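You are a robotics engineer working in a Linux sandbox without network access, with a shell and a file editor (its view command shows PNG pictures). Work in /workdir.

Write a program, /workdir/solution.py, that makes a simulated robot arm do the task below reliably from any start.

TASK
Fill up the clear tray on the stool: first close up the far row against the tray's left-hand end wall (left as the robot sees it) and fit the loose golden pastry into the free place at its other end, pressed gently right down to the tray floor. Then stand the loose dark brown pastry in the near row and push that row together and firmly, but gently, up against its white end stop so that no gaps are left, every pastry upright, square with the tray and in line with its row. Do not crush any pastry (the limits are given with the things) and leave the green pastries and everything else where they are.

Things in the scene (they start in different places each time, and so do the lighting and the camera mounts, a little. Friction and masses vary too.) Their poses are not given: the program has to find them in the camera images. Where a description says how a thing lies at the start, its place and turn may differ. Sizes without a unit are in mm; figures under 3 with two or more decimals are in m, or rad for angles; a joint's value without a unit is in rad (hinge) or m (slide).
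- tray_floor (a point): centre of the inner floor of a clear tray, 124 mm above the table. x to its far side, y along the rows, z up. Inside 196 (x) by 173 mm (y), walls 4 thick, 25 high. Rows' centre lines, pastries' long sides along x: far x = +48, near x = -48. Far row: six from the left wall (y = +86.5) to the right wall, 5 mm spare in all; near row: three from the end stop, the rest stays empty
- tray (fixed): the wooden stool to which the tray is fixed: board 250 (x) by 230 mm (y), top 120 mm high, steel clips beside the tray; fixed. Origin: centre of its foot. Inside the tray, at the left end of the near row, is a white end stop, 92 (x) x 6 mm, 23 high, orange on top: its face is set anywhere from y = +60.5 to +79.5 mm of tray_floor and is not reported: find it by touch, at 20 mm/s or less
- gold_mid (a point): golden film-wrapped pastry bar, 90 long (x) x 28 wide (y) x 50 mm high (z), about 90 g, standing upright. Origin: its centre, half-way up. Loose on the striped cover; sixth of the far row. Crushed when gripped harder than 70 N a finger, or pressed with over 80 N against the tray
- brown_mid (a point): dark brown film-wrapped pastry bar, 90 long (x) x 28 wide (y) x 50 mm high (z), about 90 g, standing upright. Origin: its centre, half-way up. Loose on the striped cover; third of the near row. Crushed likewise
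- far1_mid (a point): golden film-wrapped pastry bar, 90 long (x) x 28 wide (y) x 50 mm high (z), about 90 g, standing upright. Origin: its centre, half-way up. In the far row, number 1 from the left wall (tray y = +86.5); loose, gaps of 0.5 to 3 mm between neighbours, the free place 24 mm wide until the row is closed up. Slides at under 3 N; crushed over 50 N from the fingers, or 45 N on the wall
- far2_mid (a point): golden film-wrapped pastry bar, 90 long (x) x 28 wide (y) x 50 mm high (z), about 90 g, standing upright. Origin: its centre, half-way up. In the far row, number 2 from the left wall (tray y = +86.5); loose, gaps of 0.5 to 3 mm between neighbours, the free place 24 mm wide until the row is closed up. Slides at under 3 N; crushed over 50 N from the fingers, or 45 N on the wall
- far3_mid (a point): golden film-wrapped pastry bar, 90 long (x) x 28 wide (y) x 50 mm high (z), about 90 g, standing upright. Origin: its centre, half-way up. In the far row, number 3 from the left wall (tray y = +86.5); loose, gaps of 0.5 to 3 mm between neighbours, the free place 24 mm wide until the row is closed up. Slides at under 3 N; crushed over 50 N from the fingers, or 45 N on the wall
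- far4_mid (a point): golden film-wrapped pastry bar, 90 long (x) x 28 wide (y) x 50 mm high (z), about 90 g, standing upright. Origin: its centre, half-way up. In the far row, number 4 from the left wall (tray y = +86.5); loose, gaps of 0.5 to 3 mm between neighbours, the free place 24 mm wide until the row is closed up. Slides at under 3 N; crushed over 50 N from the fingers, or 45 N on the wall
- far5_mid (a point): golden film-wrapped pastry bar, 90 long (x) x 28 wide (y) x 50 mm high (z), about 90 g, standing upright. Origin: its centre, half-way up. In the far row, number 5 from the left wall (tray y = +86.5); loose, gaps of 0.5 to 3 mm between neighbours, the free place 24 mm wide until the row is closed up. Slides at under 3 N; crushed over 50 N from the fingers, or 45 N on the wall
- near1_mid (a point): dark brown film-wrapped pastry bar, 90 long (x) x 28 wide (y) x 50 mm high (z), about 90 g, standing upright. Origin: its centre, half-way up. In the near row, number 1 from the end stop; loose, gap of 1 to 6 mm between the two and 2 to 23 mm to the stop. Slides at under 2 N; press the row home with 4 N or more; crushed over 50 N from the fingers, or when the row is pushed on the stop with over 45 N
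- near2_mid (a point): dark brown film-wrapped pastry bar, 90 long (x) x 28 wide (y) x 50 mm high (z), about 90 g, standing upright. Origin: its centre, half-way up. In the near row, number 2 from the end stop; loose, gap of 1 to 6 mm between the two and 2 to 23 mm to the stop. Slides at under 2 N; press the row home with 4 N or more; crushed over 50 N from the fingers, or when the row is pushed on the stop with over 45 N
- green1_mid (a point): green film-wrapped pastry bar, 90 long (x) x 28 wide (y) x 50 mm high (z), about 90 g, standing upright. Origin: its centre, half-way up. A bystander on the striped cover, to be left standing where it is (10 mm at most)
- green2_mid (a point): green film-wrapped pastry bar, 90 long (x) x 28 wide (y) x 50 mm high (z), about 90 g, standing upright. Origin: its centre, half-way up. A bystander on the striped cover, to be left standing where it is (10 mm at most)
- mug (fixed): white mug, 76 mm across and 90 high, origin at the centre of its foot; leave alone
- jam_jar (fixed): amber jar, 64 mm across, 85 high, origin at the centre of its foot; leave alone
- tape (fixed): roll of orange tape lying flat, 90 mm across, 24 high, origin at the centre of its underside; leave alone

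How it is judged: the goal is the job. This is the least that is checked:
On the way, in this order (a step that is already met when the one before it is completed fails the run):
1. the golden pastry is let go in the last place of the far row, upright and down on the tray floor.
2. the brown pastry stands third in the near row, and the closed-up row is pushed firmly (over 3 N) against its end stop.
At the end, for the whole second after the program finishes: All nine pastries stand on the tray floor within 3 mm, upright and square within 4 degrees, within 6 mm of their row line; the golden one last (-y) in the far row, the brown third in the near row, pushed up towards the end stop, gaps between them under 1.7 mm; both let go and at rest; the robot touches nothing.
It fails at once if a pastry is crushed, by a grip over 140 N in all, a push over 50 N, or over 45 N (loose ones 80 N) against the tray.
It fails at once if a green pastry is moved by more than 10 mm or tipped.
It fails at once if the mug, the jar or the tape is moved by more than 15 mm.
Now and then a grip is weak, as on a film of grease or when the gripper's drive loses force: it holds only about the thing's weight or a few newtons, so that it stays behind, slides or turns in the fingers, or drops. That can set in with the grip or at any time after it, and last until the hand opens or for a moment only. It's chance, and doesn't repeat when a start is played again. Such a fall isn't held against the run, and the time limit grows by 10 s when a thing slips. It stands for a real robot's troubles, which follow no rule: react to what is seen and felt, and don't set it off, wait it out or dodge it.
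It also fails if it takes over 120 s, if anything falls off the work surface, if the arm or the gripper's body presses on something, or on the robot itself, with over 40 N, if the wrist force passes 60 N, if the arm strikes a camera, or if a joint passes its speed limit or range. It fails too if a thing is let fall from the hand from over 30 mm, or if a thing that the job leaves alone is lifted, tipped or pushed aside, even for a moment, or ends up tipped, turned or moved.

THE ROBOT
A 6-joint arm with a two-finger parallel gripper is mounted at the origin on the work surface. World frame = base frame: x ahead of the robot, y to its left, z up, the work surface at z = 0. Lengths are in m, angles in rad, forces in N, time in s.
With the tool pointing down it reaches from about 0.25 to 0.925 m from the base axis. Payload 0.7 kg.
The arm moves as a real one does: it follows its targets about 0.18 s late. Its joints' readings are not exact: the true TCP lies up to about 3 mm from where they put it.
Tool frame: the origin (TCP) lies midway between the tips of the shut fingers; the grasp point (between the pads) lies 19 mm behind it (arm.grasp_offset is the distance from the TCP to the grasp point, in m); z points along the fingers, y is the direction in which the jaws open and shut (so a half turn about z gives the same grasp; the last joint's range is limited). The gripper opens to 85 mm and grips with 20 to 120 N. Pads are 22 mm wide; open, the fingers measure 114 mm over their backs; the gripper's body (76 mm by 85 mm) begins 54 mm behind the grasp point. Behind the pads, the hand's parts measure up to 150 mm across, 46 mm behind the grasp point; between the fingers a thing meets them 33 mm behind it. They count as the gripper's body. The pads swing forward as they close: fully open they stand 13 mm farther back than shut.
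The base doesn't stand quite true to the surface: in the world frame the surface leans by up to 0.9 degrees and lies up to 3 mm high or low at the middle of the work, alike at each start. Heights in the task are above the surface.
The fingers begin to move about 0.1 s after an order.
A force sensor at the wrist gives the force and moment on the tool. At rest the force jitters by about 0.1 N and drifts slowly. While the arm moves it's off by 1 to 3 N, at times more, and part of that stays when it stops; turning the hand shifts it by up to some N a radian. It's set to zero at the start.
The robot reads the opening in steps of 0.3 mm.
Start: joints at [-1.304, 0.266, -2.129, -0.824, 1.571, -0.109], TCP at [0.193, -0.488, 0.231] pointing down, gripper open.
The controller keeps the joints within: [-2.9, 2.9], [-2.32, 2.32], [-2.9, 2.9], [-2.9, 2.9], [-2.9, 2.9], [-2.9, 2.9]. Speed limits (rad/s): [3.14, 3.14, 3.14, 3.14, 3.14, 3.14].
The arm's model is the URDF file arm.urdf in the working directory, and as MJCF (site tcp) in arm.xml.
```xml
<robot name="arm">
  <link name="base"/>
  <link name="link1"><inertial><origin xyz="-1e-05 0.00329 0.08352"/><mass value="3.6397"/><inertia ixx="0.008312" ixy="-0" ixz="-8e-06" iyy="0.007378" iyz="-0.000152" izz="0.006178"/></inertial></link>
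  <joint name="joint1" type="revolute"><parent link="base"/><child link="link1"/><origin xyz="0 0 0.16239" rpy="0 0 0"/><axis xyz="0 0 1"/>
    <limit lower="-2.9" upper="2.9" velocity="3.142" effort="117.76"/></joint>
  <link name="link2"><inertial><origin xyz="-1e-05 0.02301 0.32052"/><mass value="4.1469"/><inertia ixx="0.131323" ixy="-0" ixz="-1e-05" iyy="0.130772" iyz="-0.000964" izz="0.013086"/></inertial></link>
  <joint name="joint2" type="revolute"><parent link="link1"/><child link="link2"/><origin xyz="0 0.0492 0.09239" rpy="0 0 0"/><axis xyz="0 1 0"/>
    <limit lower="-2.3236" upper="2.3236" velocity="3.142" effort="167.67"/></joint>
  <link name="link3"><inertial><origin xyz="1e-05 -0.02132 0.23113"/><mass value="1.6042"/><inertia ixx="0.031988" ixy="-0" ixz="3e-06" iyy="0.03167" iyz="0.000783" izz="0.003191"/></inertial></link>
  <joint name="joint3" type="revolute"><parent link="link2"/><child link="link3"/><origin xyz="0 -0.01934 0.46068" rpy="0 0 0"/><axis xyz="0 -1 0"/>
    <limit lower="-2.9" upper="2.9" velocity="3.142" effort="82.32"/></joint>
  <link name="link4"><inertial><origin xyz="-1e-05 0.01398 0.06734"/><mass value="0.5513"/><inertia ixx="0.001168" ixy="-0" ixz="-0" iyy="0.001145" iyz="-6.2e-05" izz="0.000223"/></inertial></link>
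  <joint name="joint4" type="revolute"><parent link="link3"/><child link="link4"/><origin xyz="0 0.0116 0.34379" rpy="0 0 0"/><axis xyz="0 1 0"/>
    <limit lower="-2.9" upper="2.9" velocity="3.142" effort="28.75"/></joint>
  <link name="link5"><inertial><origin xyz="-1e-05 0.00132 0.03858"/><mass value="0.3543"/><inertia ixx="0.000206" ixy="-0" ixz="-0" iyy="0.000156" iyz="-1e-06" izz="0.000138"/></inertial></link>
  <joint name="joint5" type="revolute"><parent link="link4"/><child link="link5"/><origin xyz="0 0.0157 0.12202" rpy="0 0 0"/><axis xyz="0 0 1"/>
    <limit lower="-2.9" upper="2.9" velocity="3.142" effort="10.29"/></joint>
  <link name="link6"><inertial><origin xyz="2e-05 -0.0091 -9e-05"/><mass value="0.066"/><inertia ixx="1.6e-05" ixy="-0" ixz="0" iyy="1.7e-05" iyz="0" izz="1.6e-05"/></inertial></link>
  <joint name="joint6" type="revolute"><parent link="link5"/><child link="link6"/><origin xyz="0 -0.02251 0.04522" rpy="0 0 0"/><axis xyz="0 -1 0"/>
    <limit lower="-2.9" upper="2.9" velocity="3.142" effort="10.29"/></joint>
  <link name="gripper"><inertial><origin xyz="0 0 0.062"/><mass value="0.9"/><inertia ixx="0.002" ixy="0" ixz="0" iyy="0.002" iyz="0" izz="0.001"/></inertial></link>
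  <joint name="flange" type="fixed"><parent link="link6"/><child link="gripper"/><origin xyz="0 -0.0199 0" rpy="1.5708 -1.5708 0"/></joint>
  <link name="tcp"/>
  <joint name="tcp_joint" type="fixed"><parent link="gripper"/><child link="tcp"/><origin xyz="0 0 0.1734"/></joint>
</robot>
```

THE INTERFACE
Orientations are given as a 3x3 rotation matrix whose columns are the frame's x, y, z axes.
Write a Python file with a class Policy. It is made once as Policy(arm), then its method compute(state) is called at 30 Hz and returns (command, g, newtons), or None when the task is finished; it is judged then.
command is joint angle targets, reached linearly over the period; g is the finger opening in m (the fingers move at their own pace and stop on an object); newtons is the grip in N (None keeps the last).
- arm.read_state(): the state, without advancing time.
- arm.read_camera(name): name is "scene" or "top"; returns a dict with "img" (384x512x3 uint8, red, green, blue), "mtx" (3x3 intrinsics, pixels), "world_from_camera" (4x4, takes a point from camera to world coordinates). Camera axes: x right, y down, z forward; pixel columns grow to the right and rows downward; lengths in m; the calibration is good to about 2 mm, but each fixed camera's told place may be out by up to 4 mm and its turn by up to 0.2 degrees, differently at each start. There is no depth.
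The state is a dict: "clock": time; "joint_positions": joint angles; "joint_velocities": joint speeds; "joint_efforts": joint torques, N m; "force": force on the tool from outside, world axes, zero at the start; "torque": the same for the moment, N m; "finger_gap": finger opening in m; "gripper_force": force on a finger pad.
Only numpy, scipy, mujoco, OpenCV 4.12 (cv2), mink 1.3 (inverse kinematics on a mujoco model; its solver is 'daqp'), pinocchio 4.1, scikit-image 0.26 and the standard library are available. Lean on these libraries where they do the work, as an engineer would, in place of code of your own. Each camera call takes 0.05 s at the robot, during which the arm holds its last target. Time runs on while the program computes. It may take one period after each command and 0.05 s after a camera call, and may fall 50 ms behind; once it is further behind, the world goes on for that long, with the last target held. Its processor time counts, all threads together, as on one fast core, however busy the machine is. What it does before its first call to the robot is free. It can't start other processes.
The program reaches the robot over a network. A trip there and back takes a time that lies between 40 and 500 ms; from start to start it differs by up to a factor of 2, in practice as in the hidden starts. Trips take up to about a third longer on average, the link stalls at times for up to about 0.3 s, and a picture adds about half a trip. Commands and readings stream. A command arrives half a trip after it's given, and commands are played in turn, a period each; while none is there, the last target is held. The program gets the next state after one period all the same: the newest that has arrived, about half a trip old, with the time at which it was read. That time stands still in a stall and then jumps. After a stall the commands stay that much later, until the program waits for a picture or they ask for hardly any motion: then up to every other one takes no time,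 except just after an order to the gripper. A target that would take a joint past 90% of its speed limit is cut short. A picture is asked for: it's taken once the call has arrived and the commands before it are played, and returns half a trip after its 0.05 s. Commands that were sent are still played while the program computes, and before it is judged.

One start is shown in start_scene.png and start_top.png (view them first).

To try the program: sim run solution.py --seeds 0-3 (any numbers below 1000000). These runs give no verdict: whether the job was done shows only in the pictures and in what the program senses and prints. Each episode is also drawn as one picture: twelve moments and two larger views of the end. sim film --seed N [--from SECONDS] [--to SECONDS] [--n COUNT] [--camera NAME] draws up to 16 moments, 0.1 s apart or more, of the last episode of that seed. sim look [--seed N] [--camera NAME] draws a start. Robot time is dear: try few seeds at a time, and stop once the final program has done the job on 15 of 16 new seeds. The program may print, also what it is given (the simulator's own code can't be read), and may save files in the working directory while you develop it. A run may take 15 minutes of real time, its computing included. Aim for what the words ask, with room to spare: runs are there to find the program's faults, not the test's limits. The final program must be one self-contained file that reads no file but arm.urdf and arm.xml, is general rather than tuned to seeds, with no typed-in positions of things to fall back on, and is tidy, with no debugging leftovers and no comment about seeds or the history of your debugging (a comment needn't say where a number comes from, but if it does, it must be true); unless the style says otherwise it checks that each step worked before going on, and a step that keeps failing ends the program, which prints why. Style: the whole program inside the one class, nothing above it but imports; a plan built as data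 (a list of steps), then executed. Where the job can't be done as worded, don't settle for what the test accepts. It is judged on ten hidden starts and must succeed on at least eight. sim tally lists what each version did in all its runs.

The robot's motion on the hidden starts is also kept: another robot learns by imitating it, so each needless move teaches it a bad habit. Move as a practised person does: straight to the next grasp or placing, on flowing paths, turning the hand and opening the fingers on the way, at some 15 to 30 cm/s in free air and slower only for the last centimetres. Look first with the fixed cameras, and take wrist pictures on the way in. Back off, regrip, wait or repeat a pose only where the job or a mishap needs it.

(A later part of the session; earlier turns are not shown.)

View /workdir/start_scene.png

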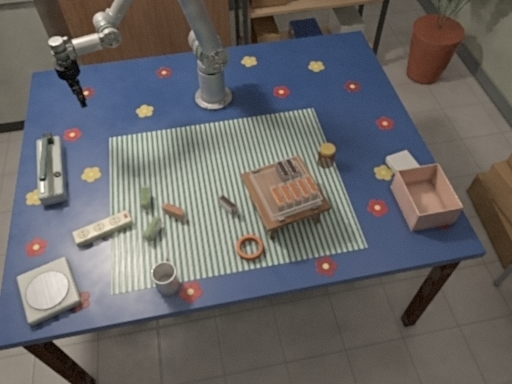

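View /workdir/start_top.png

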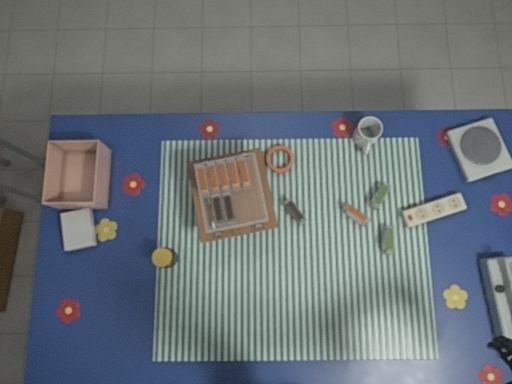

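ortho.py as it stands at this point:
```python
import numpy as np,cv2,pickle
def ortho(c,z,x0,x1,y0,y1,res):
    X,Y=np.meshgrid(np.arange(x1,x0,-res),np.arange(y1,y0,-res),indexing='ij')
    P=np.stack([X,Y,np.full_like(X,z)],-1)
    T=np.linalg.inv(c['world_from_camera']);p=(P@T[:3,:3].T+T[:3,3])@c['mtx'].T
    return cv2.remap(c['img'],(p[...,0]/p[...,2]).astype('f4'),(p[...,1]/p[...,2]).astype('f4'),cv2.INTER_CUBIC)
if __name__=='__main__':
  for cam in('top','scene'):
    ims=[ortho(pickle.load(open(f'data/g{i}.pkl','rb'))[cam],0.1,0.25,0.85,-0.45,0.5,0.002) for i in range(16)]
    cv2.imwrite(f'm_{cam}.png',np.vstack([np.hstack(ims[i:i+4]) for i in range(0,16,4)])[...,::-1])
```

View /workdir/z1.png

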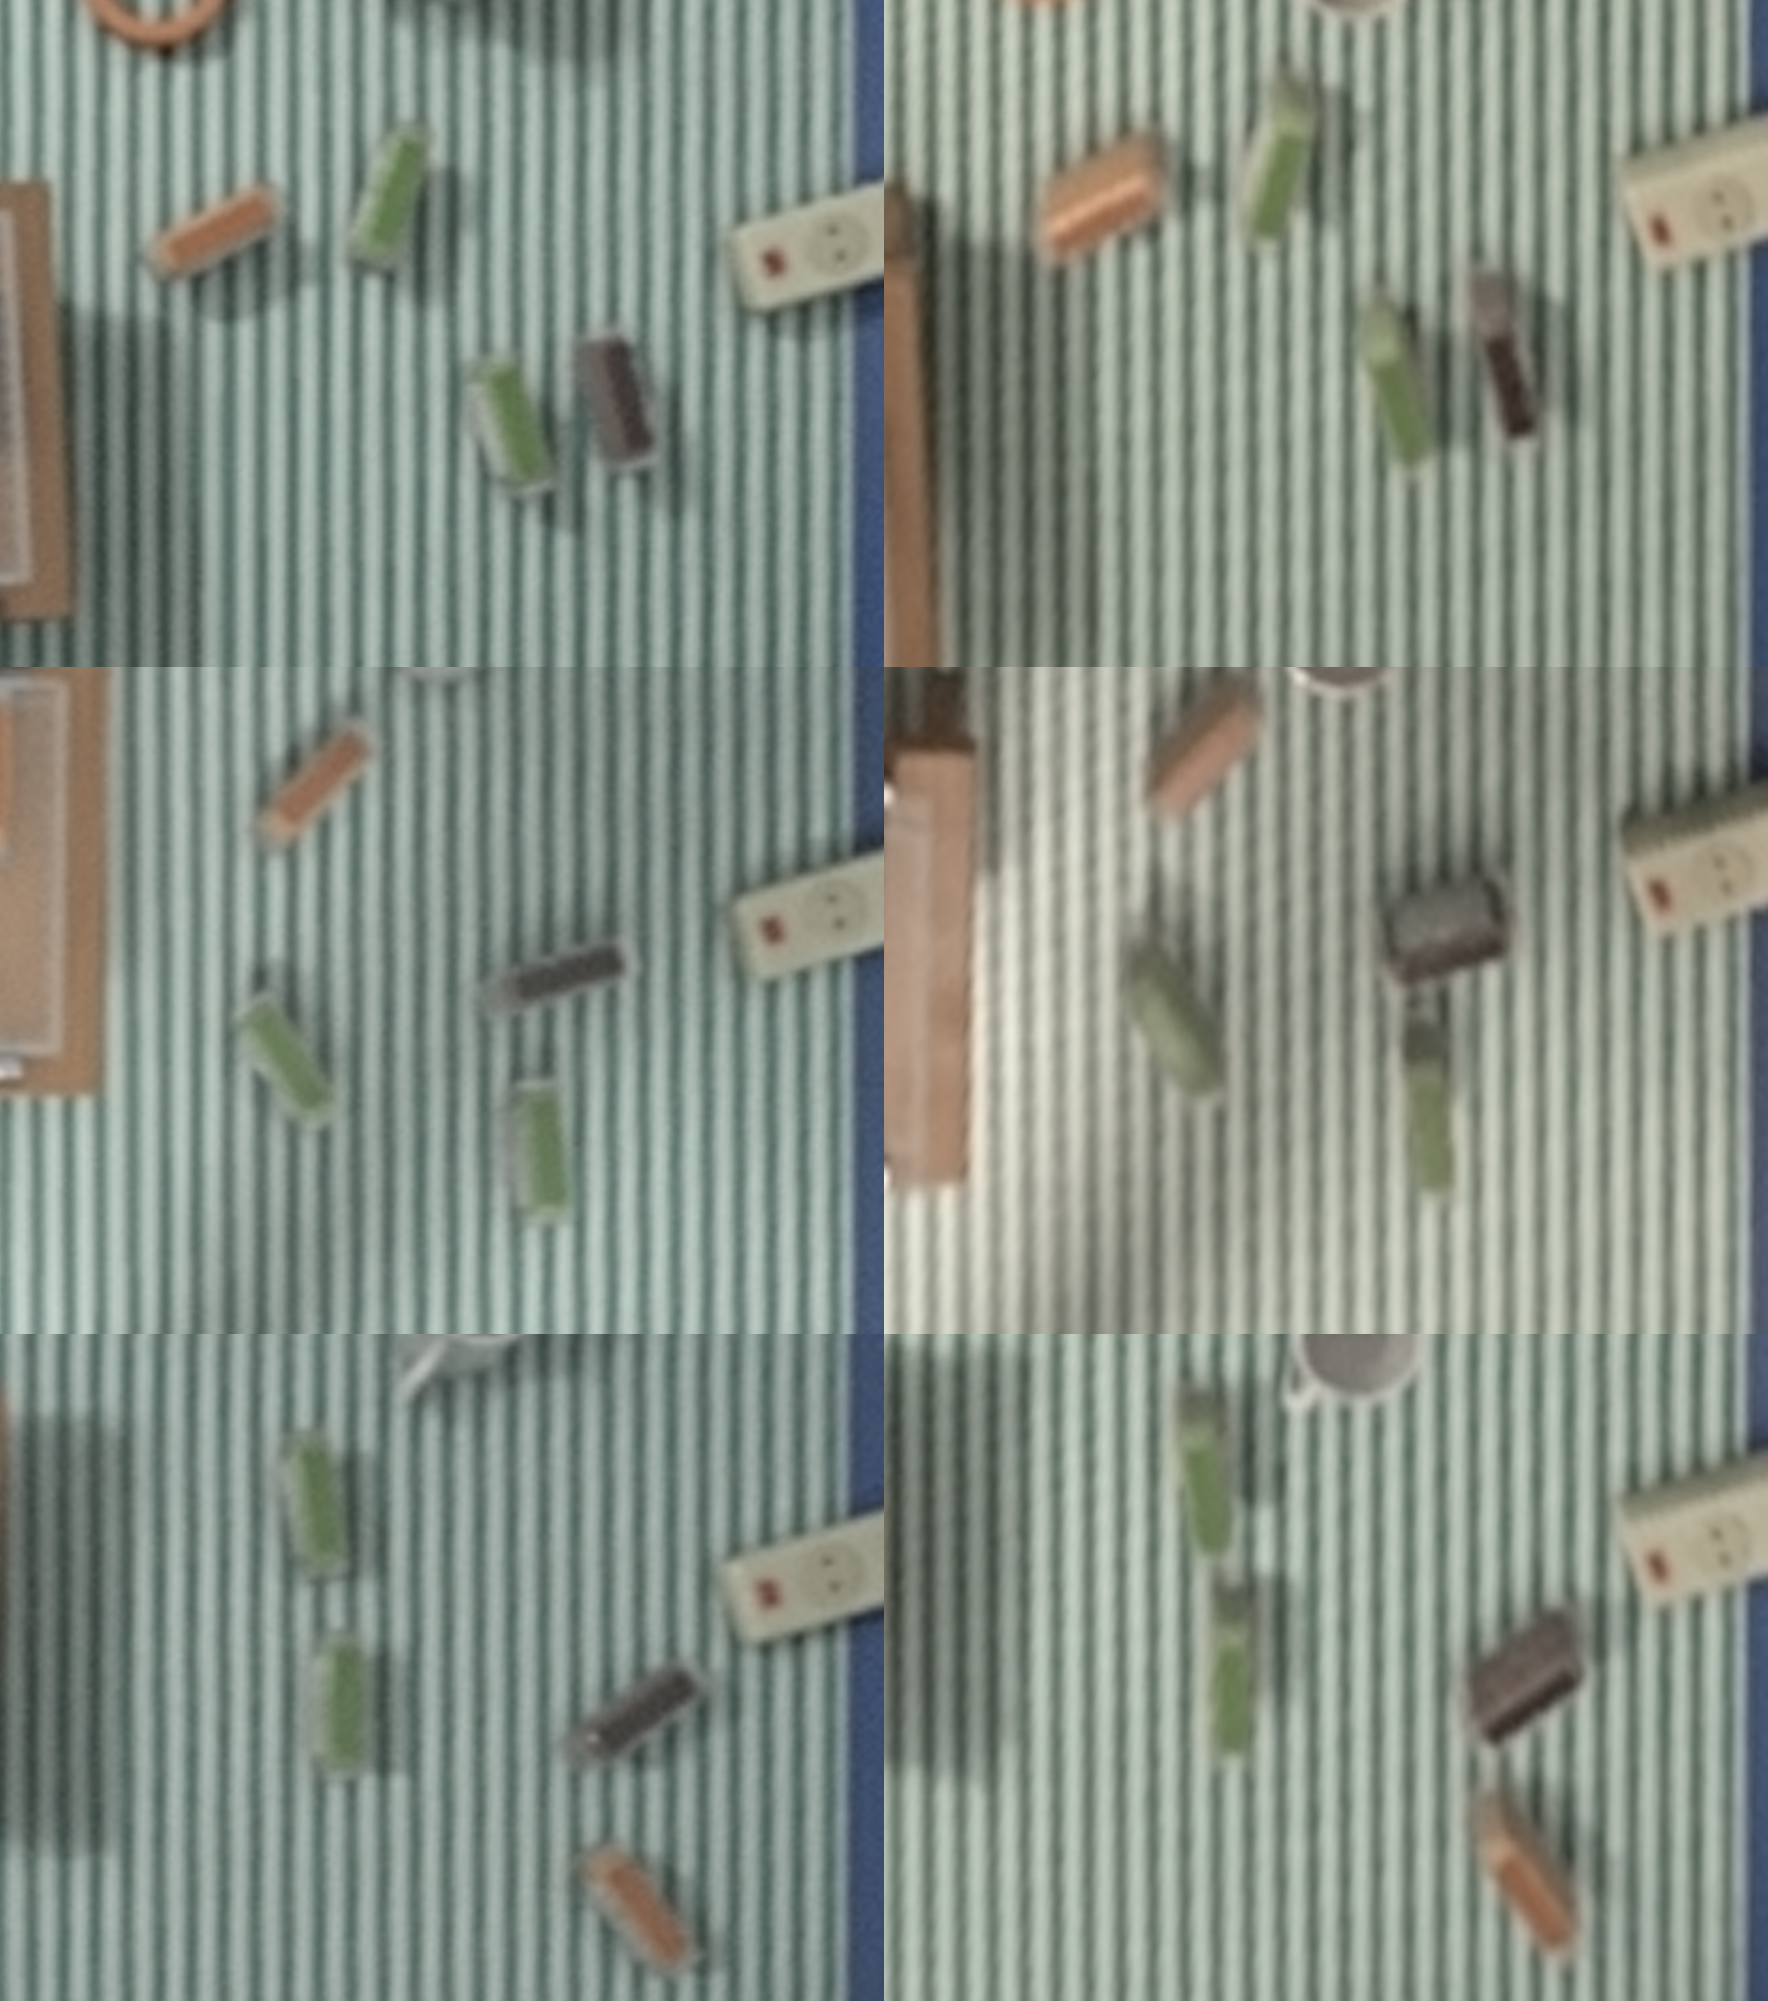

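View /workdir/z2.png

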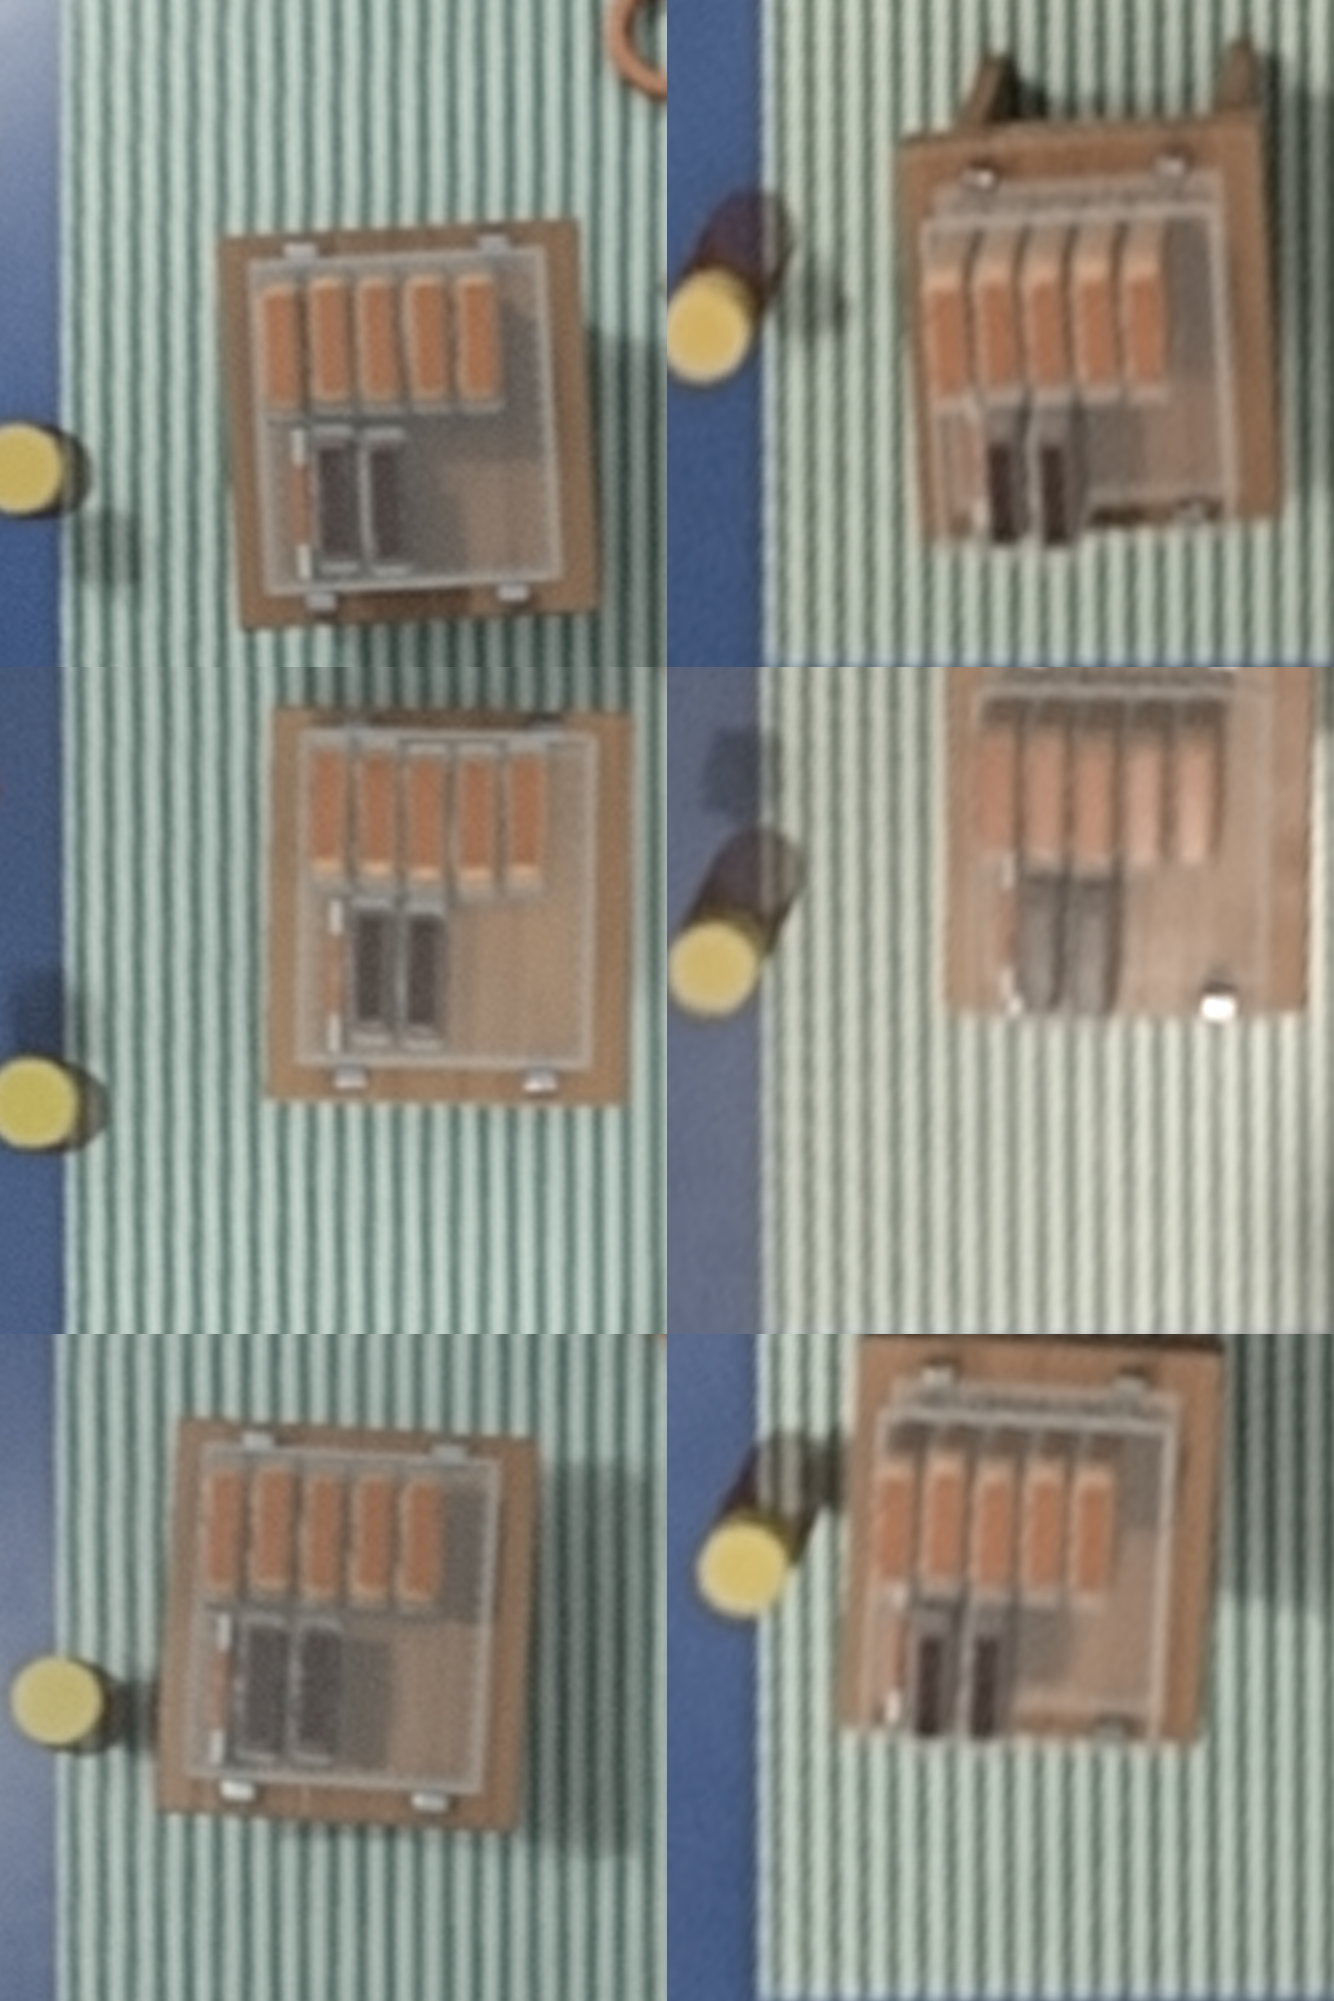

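```bash
cd /workdir; python -c "
from ortho import *
rows=[]
for i in (3,6,13,15):
  d=pickle.load(open(f'data/g{i}.pkl','rb'))
  r=[]
  for c in ('top','scene'):
    o=ortho(d[c],0.05,0.33,0.8,-0.42,0.35,0.0016).astype('f4')+4
    L=np.log(o)
    a=L[...,0]-L[...,1]; b=L[...,1]-L[...,2]
    r+= [np.clip(100+a*400,0,255),np.clip(100+b*300,0,255)]
  rows.append(np.hstack(r))
cv2.imwrite('z1.png',np.vstack(rows))
"; sim film --seed 4 --n 1 --camera top; sim look --seed 4 --camera foo; ls pics
```

View /workdir/z1.png

```text
picture: /workdir/pics/part_0_4.png
look_1.png
part_0_4.png
[ WARN:0@0.133] global loadsave.cpp:1063 imwrite_ Unsupported depth image for selected encoder is fallbacked to CV_8U.
refused: cameras: scene, top
```

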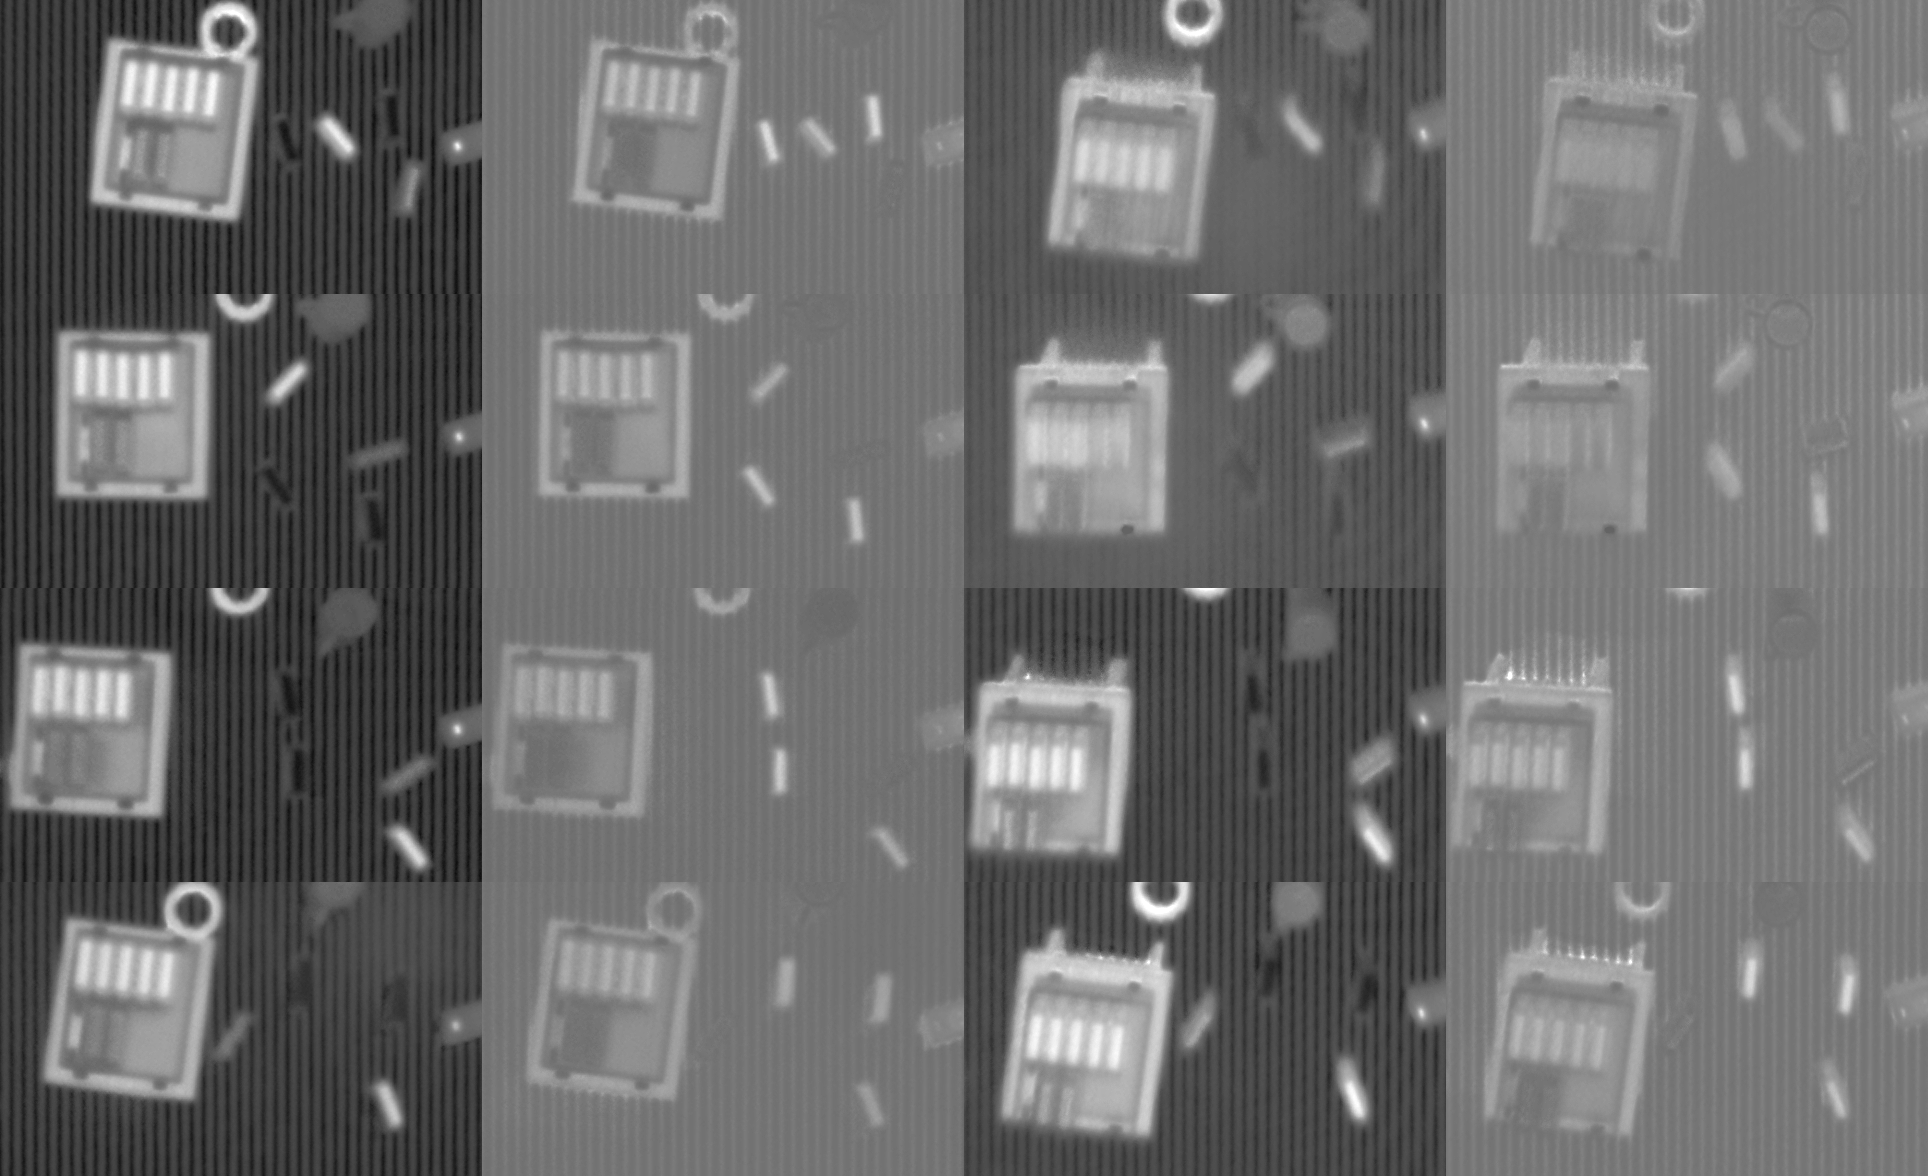

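```bash
cd /workdir; cat > vis.py <<'E'
import numpy as np,cv2,pickle,time
from scipy.optimize import least_squares
def project(c,P):
    T=c['world_from_camera'];p=((P-T[:3,3])@T[:3,:3])@c['mtx'].T
    return p[...,:2]/p[...,2:]
def sample(c,img,P):
    uv=project(c,P).astype('f4')
    return cv2.remap(img,uv[...,0],uv[...,1],cv2.INTER_LINEAR)
def red(c):
    L=np.log(c['img'].astype('f4')+4);return L[...,0]-L[...,1]
def rot(a): return np.array([[np.cos(a),-np.sin(a),0],[np.sin(a),np.cos(a),0],[0,0,1]])
def grid(xs,ys,z):
    X,Y=np.meshgrid(xs,ys,indexing='ij');return np.stack([X,Y,np.full_like(X,z)],-1)
def coarse(c):
    xs=np.arange(0.2,0.95,0.005);ys=np.arange(-0.5,0.62,0.005)
    o=np.clip(sample(c,red(c),grid(xs,ys,0.12)),-0.1,0.2)
    k=grid(np.arange(-38,39)*.005,np.arange(-38,39)*.005,0)
    best=(-1e9,)
    for a in np.radians(np.arange(-30,31,3)):
        l=np.abs(k@rot(a));d=np.maximum(l[...,0]-.125,l[...,1]-.115)
        t=((d<0)&(d>-.02))*1.-((d>0)&(d<.02))
        s=cv2.filter2D(o,-1,t.astype('f4'));i=np.unravel_index(s.argmax(),s.shape)
        if s[i]>best[0]:best=(s[i],xs[i[0]],ys[i[1]],a)
    return np.array(best[1:])
def edges(c,p,z=0.12):
    im=c['img'].astype('f4');f=im[...,0]-im[...,1]
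    out=[]
    off=np.arange(-.012,.0121,.0005)
    for ax,sg,h,w in((0,1,.125,.105),(0,-1,.125,.105),(1,1,.115,.115),(1,-1,.115,.115)):
        t=np.linspace(-w,w,96)
        L=np.zeros((96,len(off),3));L[...,ax]=sg*(h+off);L[...,1-ax]=t[:,None]
        s=sample(c,f,L@rot(p[2]).T+[p[0],p[1],z]).reshape(8,12,-1).mean(1)
        g=np.clip(-np.gradient(s,axis=1),0,None);g=np.clip(g-0.5*g.max(1,keepdims=True),0,None)
        e=(g*off).sum(1)/(g.sum(1)+1e-9)
        out.append((ax,sg,t.reshape(8,12).mean(1),e))
    return out
def fit(c,p):
    p=p.copy()
    for it in range(2):
        E=edges(c,p);A=[];b=[]
        for ax,sg,t,e in E:
            for ti,ei in zip(t,e):
                r=[0]*5;r[ax]=sg;r[2]=sg*ti*(-1 if ax==0 else 1);r[3+ax]=1;A.append(r);b.append(ei)
        A=np.array(A);b=np.array(b)
        r=least_squares(lambda x:(A@x-b)*1e3,np.zeros(5),loss='cauchy',f_scale=.5)
        x=r.x;p[:2]+=rot(p[2])[:2,:2]@x[:2];p[2]+=x[2]
    return p,x[3:]*1e3,np.median(abs(r.fun))
if __name__=='__main__':
  np.set_printoptions(precision=2,suppress=True,linewidth=150)
  for i in range(16):
    d=pickle.load(open(f'data/g{i}.pkl','rb'));t=time.time()
    p=coarse(d['top']);a=fit(d['top'],p);b=fit(d['scene'],a[0]);u=[1e3,1e3,57.3]
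    fl=[]
    for cn in('top','scene'):
      for f0 in((0.685,0.465),(0.86,0.24),(0.86,-0.2)):
        G=grid(f0[0]+np.arange(-.05,.05,.001),f0[1]+np.arange(-.05,.05,.001),0)
        w=np.clip(sample(d[cn],red(d[cn]),G)-.2,0,.1);fl+=list((G[...,:2]*w[...,None]).sum((0,1))/w.sum()*1e3-np.array(f0)*1e3)
    print(i,a[0]*u,a[1],'%.2f'%a[2],(b[0]-a[0])*u,b[1],'%.2f'%b[2],np.round(fl,1))
E
python vis.py
```

```text
0 [559.98 263.94  -8.41] [0.43 1.03] 0.31 [-8.99  2.38 -0.63] [3.94 1.58] 0.74 [18.2 27.1 27.1 11.3 25.7  0.7 -5.6 30.7 21.7 10.  20.2  1.4]
1 [501.23 285.61  10.52] [0.13 0.74] 0.29 [ 8.76 -6.45  0.45] [3.49 1.11] 0.77 [12.5 30.2 23.6 17.1 22.   8.5 14.6 29.4 25.8 13.9 25.4  2.3]
2 [561.63 268.41  -6.76] [0.55 0.75] 0.42 [-1.45  3.48  0.64] [3.06 1.2 ] 0.61 [19.8 27.2 27.6 11.4 26.4  0.3 12.7 29.2 23.5 15.1 24.2  6. ]
3 [580.18  71.29  -7.17] [0.31 0.1 ] 0.48 [2.19 1.58 0.4 ] [4.38 0.76] 0.70 [13.6 25.7 24.   7.4 21.  -1.3  7.3 28.5 21.8 12.2 22.4  0.8]
4 [479.82 158.97   3.  ] [-0.1  -1.16] 0.38 [ 6.17 -1.53  1.09] [ 4.06 -1.25] 0.40 [12.8 27.6 26.6  5.9 24.5 -2.8 14.  26.  24.3  9.6 25.  -0.6]
5 [535.36 318.63  -3.04] [0.02 0.88] 0.28 [-1.38 -2.64  0.69] [3.1  1.59] 0.47 [ 9.3 19.7 25.1  9.5 21.9 -1.4  9.9 27.1 24.   7.  23.8 -1. ]
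6 [595.72 133.83  -0.91] [0.36 0.53] 0.31 [7.01 0.79 0.06] [2.55 1.33] 0.22 [12.9 25.9 24.8  9.6 24.4 -0.7 14.1 26.8 25.5 11.2 25.6 -0.3]
7 [584.3  122.53  -3.95] [ 0.09 -0.75] 0.62 [2.95 4.4  0.06] [ 4.17 -0.16] 0.51 [ 13.3  26.3  25.3   3.7  23.6 -15.8  10.8  28.4  22.8  12.   21.7   2.7]
8 [553.35 328.95   7.2 ] [0.53 0.69] 0.46 [10.14 -6.51 -0.68] [1.75 0.54] 1.07 [ 2.9 12.2 25.5  8.9 23.6 -2.1 18.5 24.9 27.3  8.2 27.  -0.9]
9 [609.95 173.1    7.09] [ 0.48 -0.66] 0.50 [-3.93  2.1   0.44] [1.42 0.16] 0.96 [18.5 26.7 27.7 11.8 26.   1.2  5.9 29.7 24.1 14.5 23.3  4.7]
10 [604.22  63.15  -8.07] [ 0.81 -0.5 ] 0.50 [ 5.04 -2.48  0.35] [ 3.09 -0.57] 0.59 [10.6 26.6 22.6 10.1 21.6  0.4  8.7 25.5 21.5  8.2 23.2 -1.8]
11 [504.71  98.31  -5.68] [-0.21 -0.55] 0.51 [8.15 4.03 0.29] [ 2.04 -0.75] 1.23 [16.5 26.2 26.1  8.4 23.4 -1.  21.1 34.5 28.9 15.  26.5  3.3]
12 [601.25 112.16  -5.12] [ 0.19 -0.15] 0.52 [10.83 -3.18  1.  ] [ 2.07 -1.4 ] 0.43 [16.  27.5 25.7 11.7 23.9  2.  17.8 25.2 26.7  9.1 26.5 -0.4]
13 [563.3  198.25  -3.68] [0.29 0.09] 0.47 [ 1.5  -3.35  0.8 ] [1.5  0.67] 0.54 [18.4 28.  27.3 12.  26.   1.  13.8 26.8 24.4 10.  24.2  0.3]
14 [592.3  155.65   8.34] [ 0.52 -0.77] 0.47 [ 5.56 -0.67  0.77] [2.74 0.86] 1.04 [13.1 29.  24.1 14.6 11.6  9.7 11.4 29.4 23.7 14.9 24.7  4.4]
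15 [584.66 139.37  -7.82] [ 0.23 -0.92] 0.65 [ 7.36 -0.31  0.61] [ 3.69 -0.21] 0.71 [14.3 28.2 25.4 13.1 26.   4.9 14.1 28.1 24.4 13.2 24.5  2.7]
```

```bash
cd /workdir; cat > vis2.py <<'E'
from vis import *
def find(d,trays):
    R=.003
    xs=np.arange(0.25,0.88,R);ys=np.arange(-0.48,0.48,R)
    F={}
    for n,c in d.items():
        G=grid(xs,ys,0.046)
        L=np.log(sample(c,c['img'].astype('f4'),G)+4)
        r=L[...,0]-L[...,1]
        F[n]=(r,L[...,1],L[...,1]-L[...,2])
    k=grid(np.arange(-22,23)*R,np.arange(-22,23)*R,0)
    l=(grid(xs,ys,0)-[*trays['top'][:2],0])@rot(trays['top'][2]);free=np.maximum(abs(l[...,0])-.125,abs(l[...,1])-.115)>.02
    best={'gold':[], 'brown':[],'green':[]}
    for a in np.radians(np.arange(-90,90,10)):
        l=k@rot(a);u,v=l[...,0],l[...,1]
        nz=lambda m:(m/m.sum()).astype('f4')
        inner=nz((abs(u)<.033)&(abs(v)<.009))
        side=nz((abs(u)<.04)&(abs(v)>.018)&(abs(v)<.034))
        end=nz((abs(u)>.045)&(abs(u)<.06)&(abs(v)<.03))
        S={n:[] for n in best}
        for n,(r,g,y) in F.items():
            def contrast(f):
                return cv2.filter2D(f,-1,inner)-np.maximum(cv2.filter2D(f,-1,side),cv2.filter2D(f,-1,end))
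            cr=contrast(r);cd=contrast(-g);cy=contrast(y-r)
            S['gold'].append(np.minimum(cr,1.5*contrast(y)+.1)); S['brown'].append(np.minimum(np.minimum(cr*4,cd),1-5*contrast(y)));S['green'].append(cy)
        for n in S:
            best[n].append(cv2.dilate(S[n][1],np.ones((5,5)))*.5+S[n][0])
    out={}
    for n in best:
        s=np.array(best[n])*free;o=[]
        for j in range(3):
            i=np.unravel_index(s.argmax(),s.shape);o.append((xs[i[1]],ys[i[2]],np.radians(-90+10*i[0]),s[i]))
            s[:,np.hypot(*np.meshgrid(xs-xs[i[1]],ys-ys[i[2]],indexing='ij'))<.045]=0
        out[n]=np.array(o)
    return out
if __name__=='__main__':
  from ortho import ortho
  np.set_printoptions(precision=2,suppress=True,linewidth=150)
  ims=[];allo=[]
  for i in range(16):
    d=pickle.load(open(f'data/g{i}.pkl','rb'))
    p=fit(d['top'],coarse(d['top']))[0];t=time.process_time()
    o=find(d,{'top':p});print(i,'%.2f'%(time.process_time()-t),{n:o[n][:,3] for n in o});allo.append(o)
    r=[]
    for n in('gold','brown'):
      for cn in d:
        q=o[n][0];G=grid(np.arange(.06,-.06,-.0005),np.arange(.03,-.03,-.0005),0)@rot(q[2]).T+[q[0],q[1],.05]
        r.append(sample(d[cn],d[cn]['img'],G))
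    ims.append(np.hstack(r))
  pickle.dump(allo,open('coarse.pkl','wb'))
  cv2.imwrite('z1.png',np.vstack([np.hstack(ims[i:i+4]) for i in range(0,16,4)])[...,::-1])
E
python vis2.py
```

View /workdir/z1.png

```text
0 1.55 {'gold': array([0.65, 0.5 , 0.4 ]), 'brown': array([0.67, 0.47, 0.4 ]), 'green': array([0.45, 0.44, 0.4 ])}
1 1.54 {'gold': array([0.52, 0.44, 0.35]), 'brown': array([0.82, 0.37, 0.36]), 'green': array([0.44, 0.42, 0.42])}
2 1.54 {'gold': array([0.55, 0.53, 0.37]), 'brown': array([0.98, 0.55, 0.54]), 'green': array([0.45, 0.44, 0.43])}
3 1.53 {'gold': array([0.6 , 0.42, 0.36]), 'brown': array([0.79, 0.39, 0.35]), 'green': array([0.38, 0.34, 0.34])}
4 1.56 {'gold': array([0.48, 0.37, 0.36]), 'brown': array([0.82, 0.52, 0.36]), 'green': array([0.45, 0.44, 0.35])}
5 1.57 {'gold': array([0.51, 0.5 , 0.36]), 'brown': array([0.95, 0.55, 0.53]), 'green': array([0.5 , 0.43, 0.4 ])}
6 1.56 {'gold': array([0.53, 0.39, 0.29]), 'brown': array([0.57, 0.4 , 0.33]), 'green': array([0.35, 0.34, 0.32])}
7 1.57 {'gold': array([0.57, 0.5 , 0.32]), 'brown': array([0.83, 0.45, 0.4 ]), 'green': array([0.48, 0.44, 0.38])}
8 1.57 {'gold': array([0.45, 0.44, 0.32]), 'brown': array([0.77, 0.52, 0.44]), 'green': array([0.41, 0.37, 0.32])}
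9 1.51 {'gold': array([0.66, 0.46, 0.36]), 'brown': array([0.88, 0.59, 0.38]), 'green': array([0.45, 0.4 , 0.37])}
10 1.52 {'gold': array([0.66, 0.43, 0.35]), 'brown': array([0.64, 0.41, 0.37]), 'green': array([0.42, 0.41, 0.35])}
11 1.61 {'gold': array([0.55, 0.45, 0.34]), 'brown': array([0.68, 0.42, 0.33]), 'green': array([0.38, 0.37, 0.36])}
12 1.61 {'gold': array([0.5 , 0.4 , 0.38]), 'brown': array([0.64, 0.46, 0.42]), 'green': array([0.39, 0.39, 0.36])}
13 1.61 {'gold': array([0.46, 0.45, 0.36]), 'brown': array([0.71, 0.33, 0.31]), 'green': array([0.42, 0.41, 0.39])}
14 1.60 {'gold': array([0.59, 0.47, 0.29]), 'brown': array([0.79, 0.48, 0.47]), 'green': array([0.44, 0.44, 0.39])}
15 1.62 {'gold': array([0.54, 0.41, 0.27]), 'brown': array([0.63, 0.36, 0.27]), 'green': array([0.36, 0.35, 0.31])}
```

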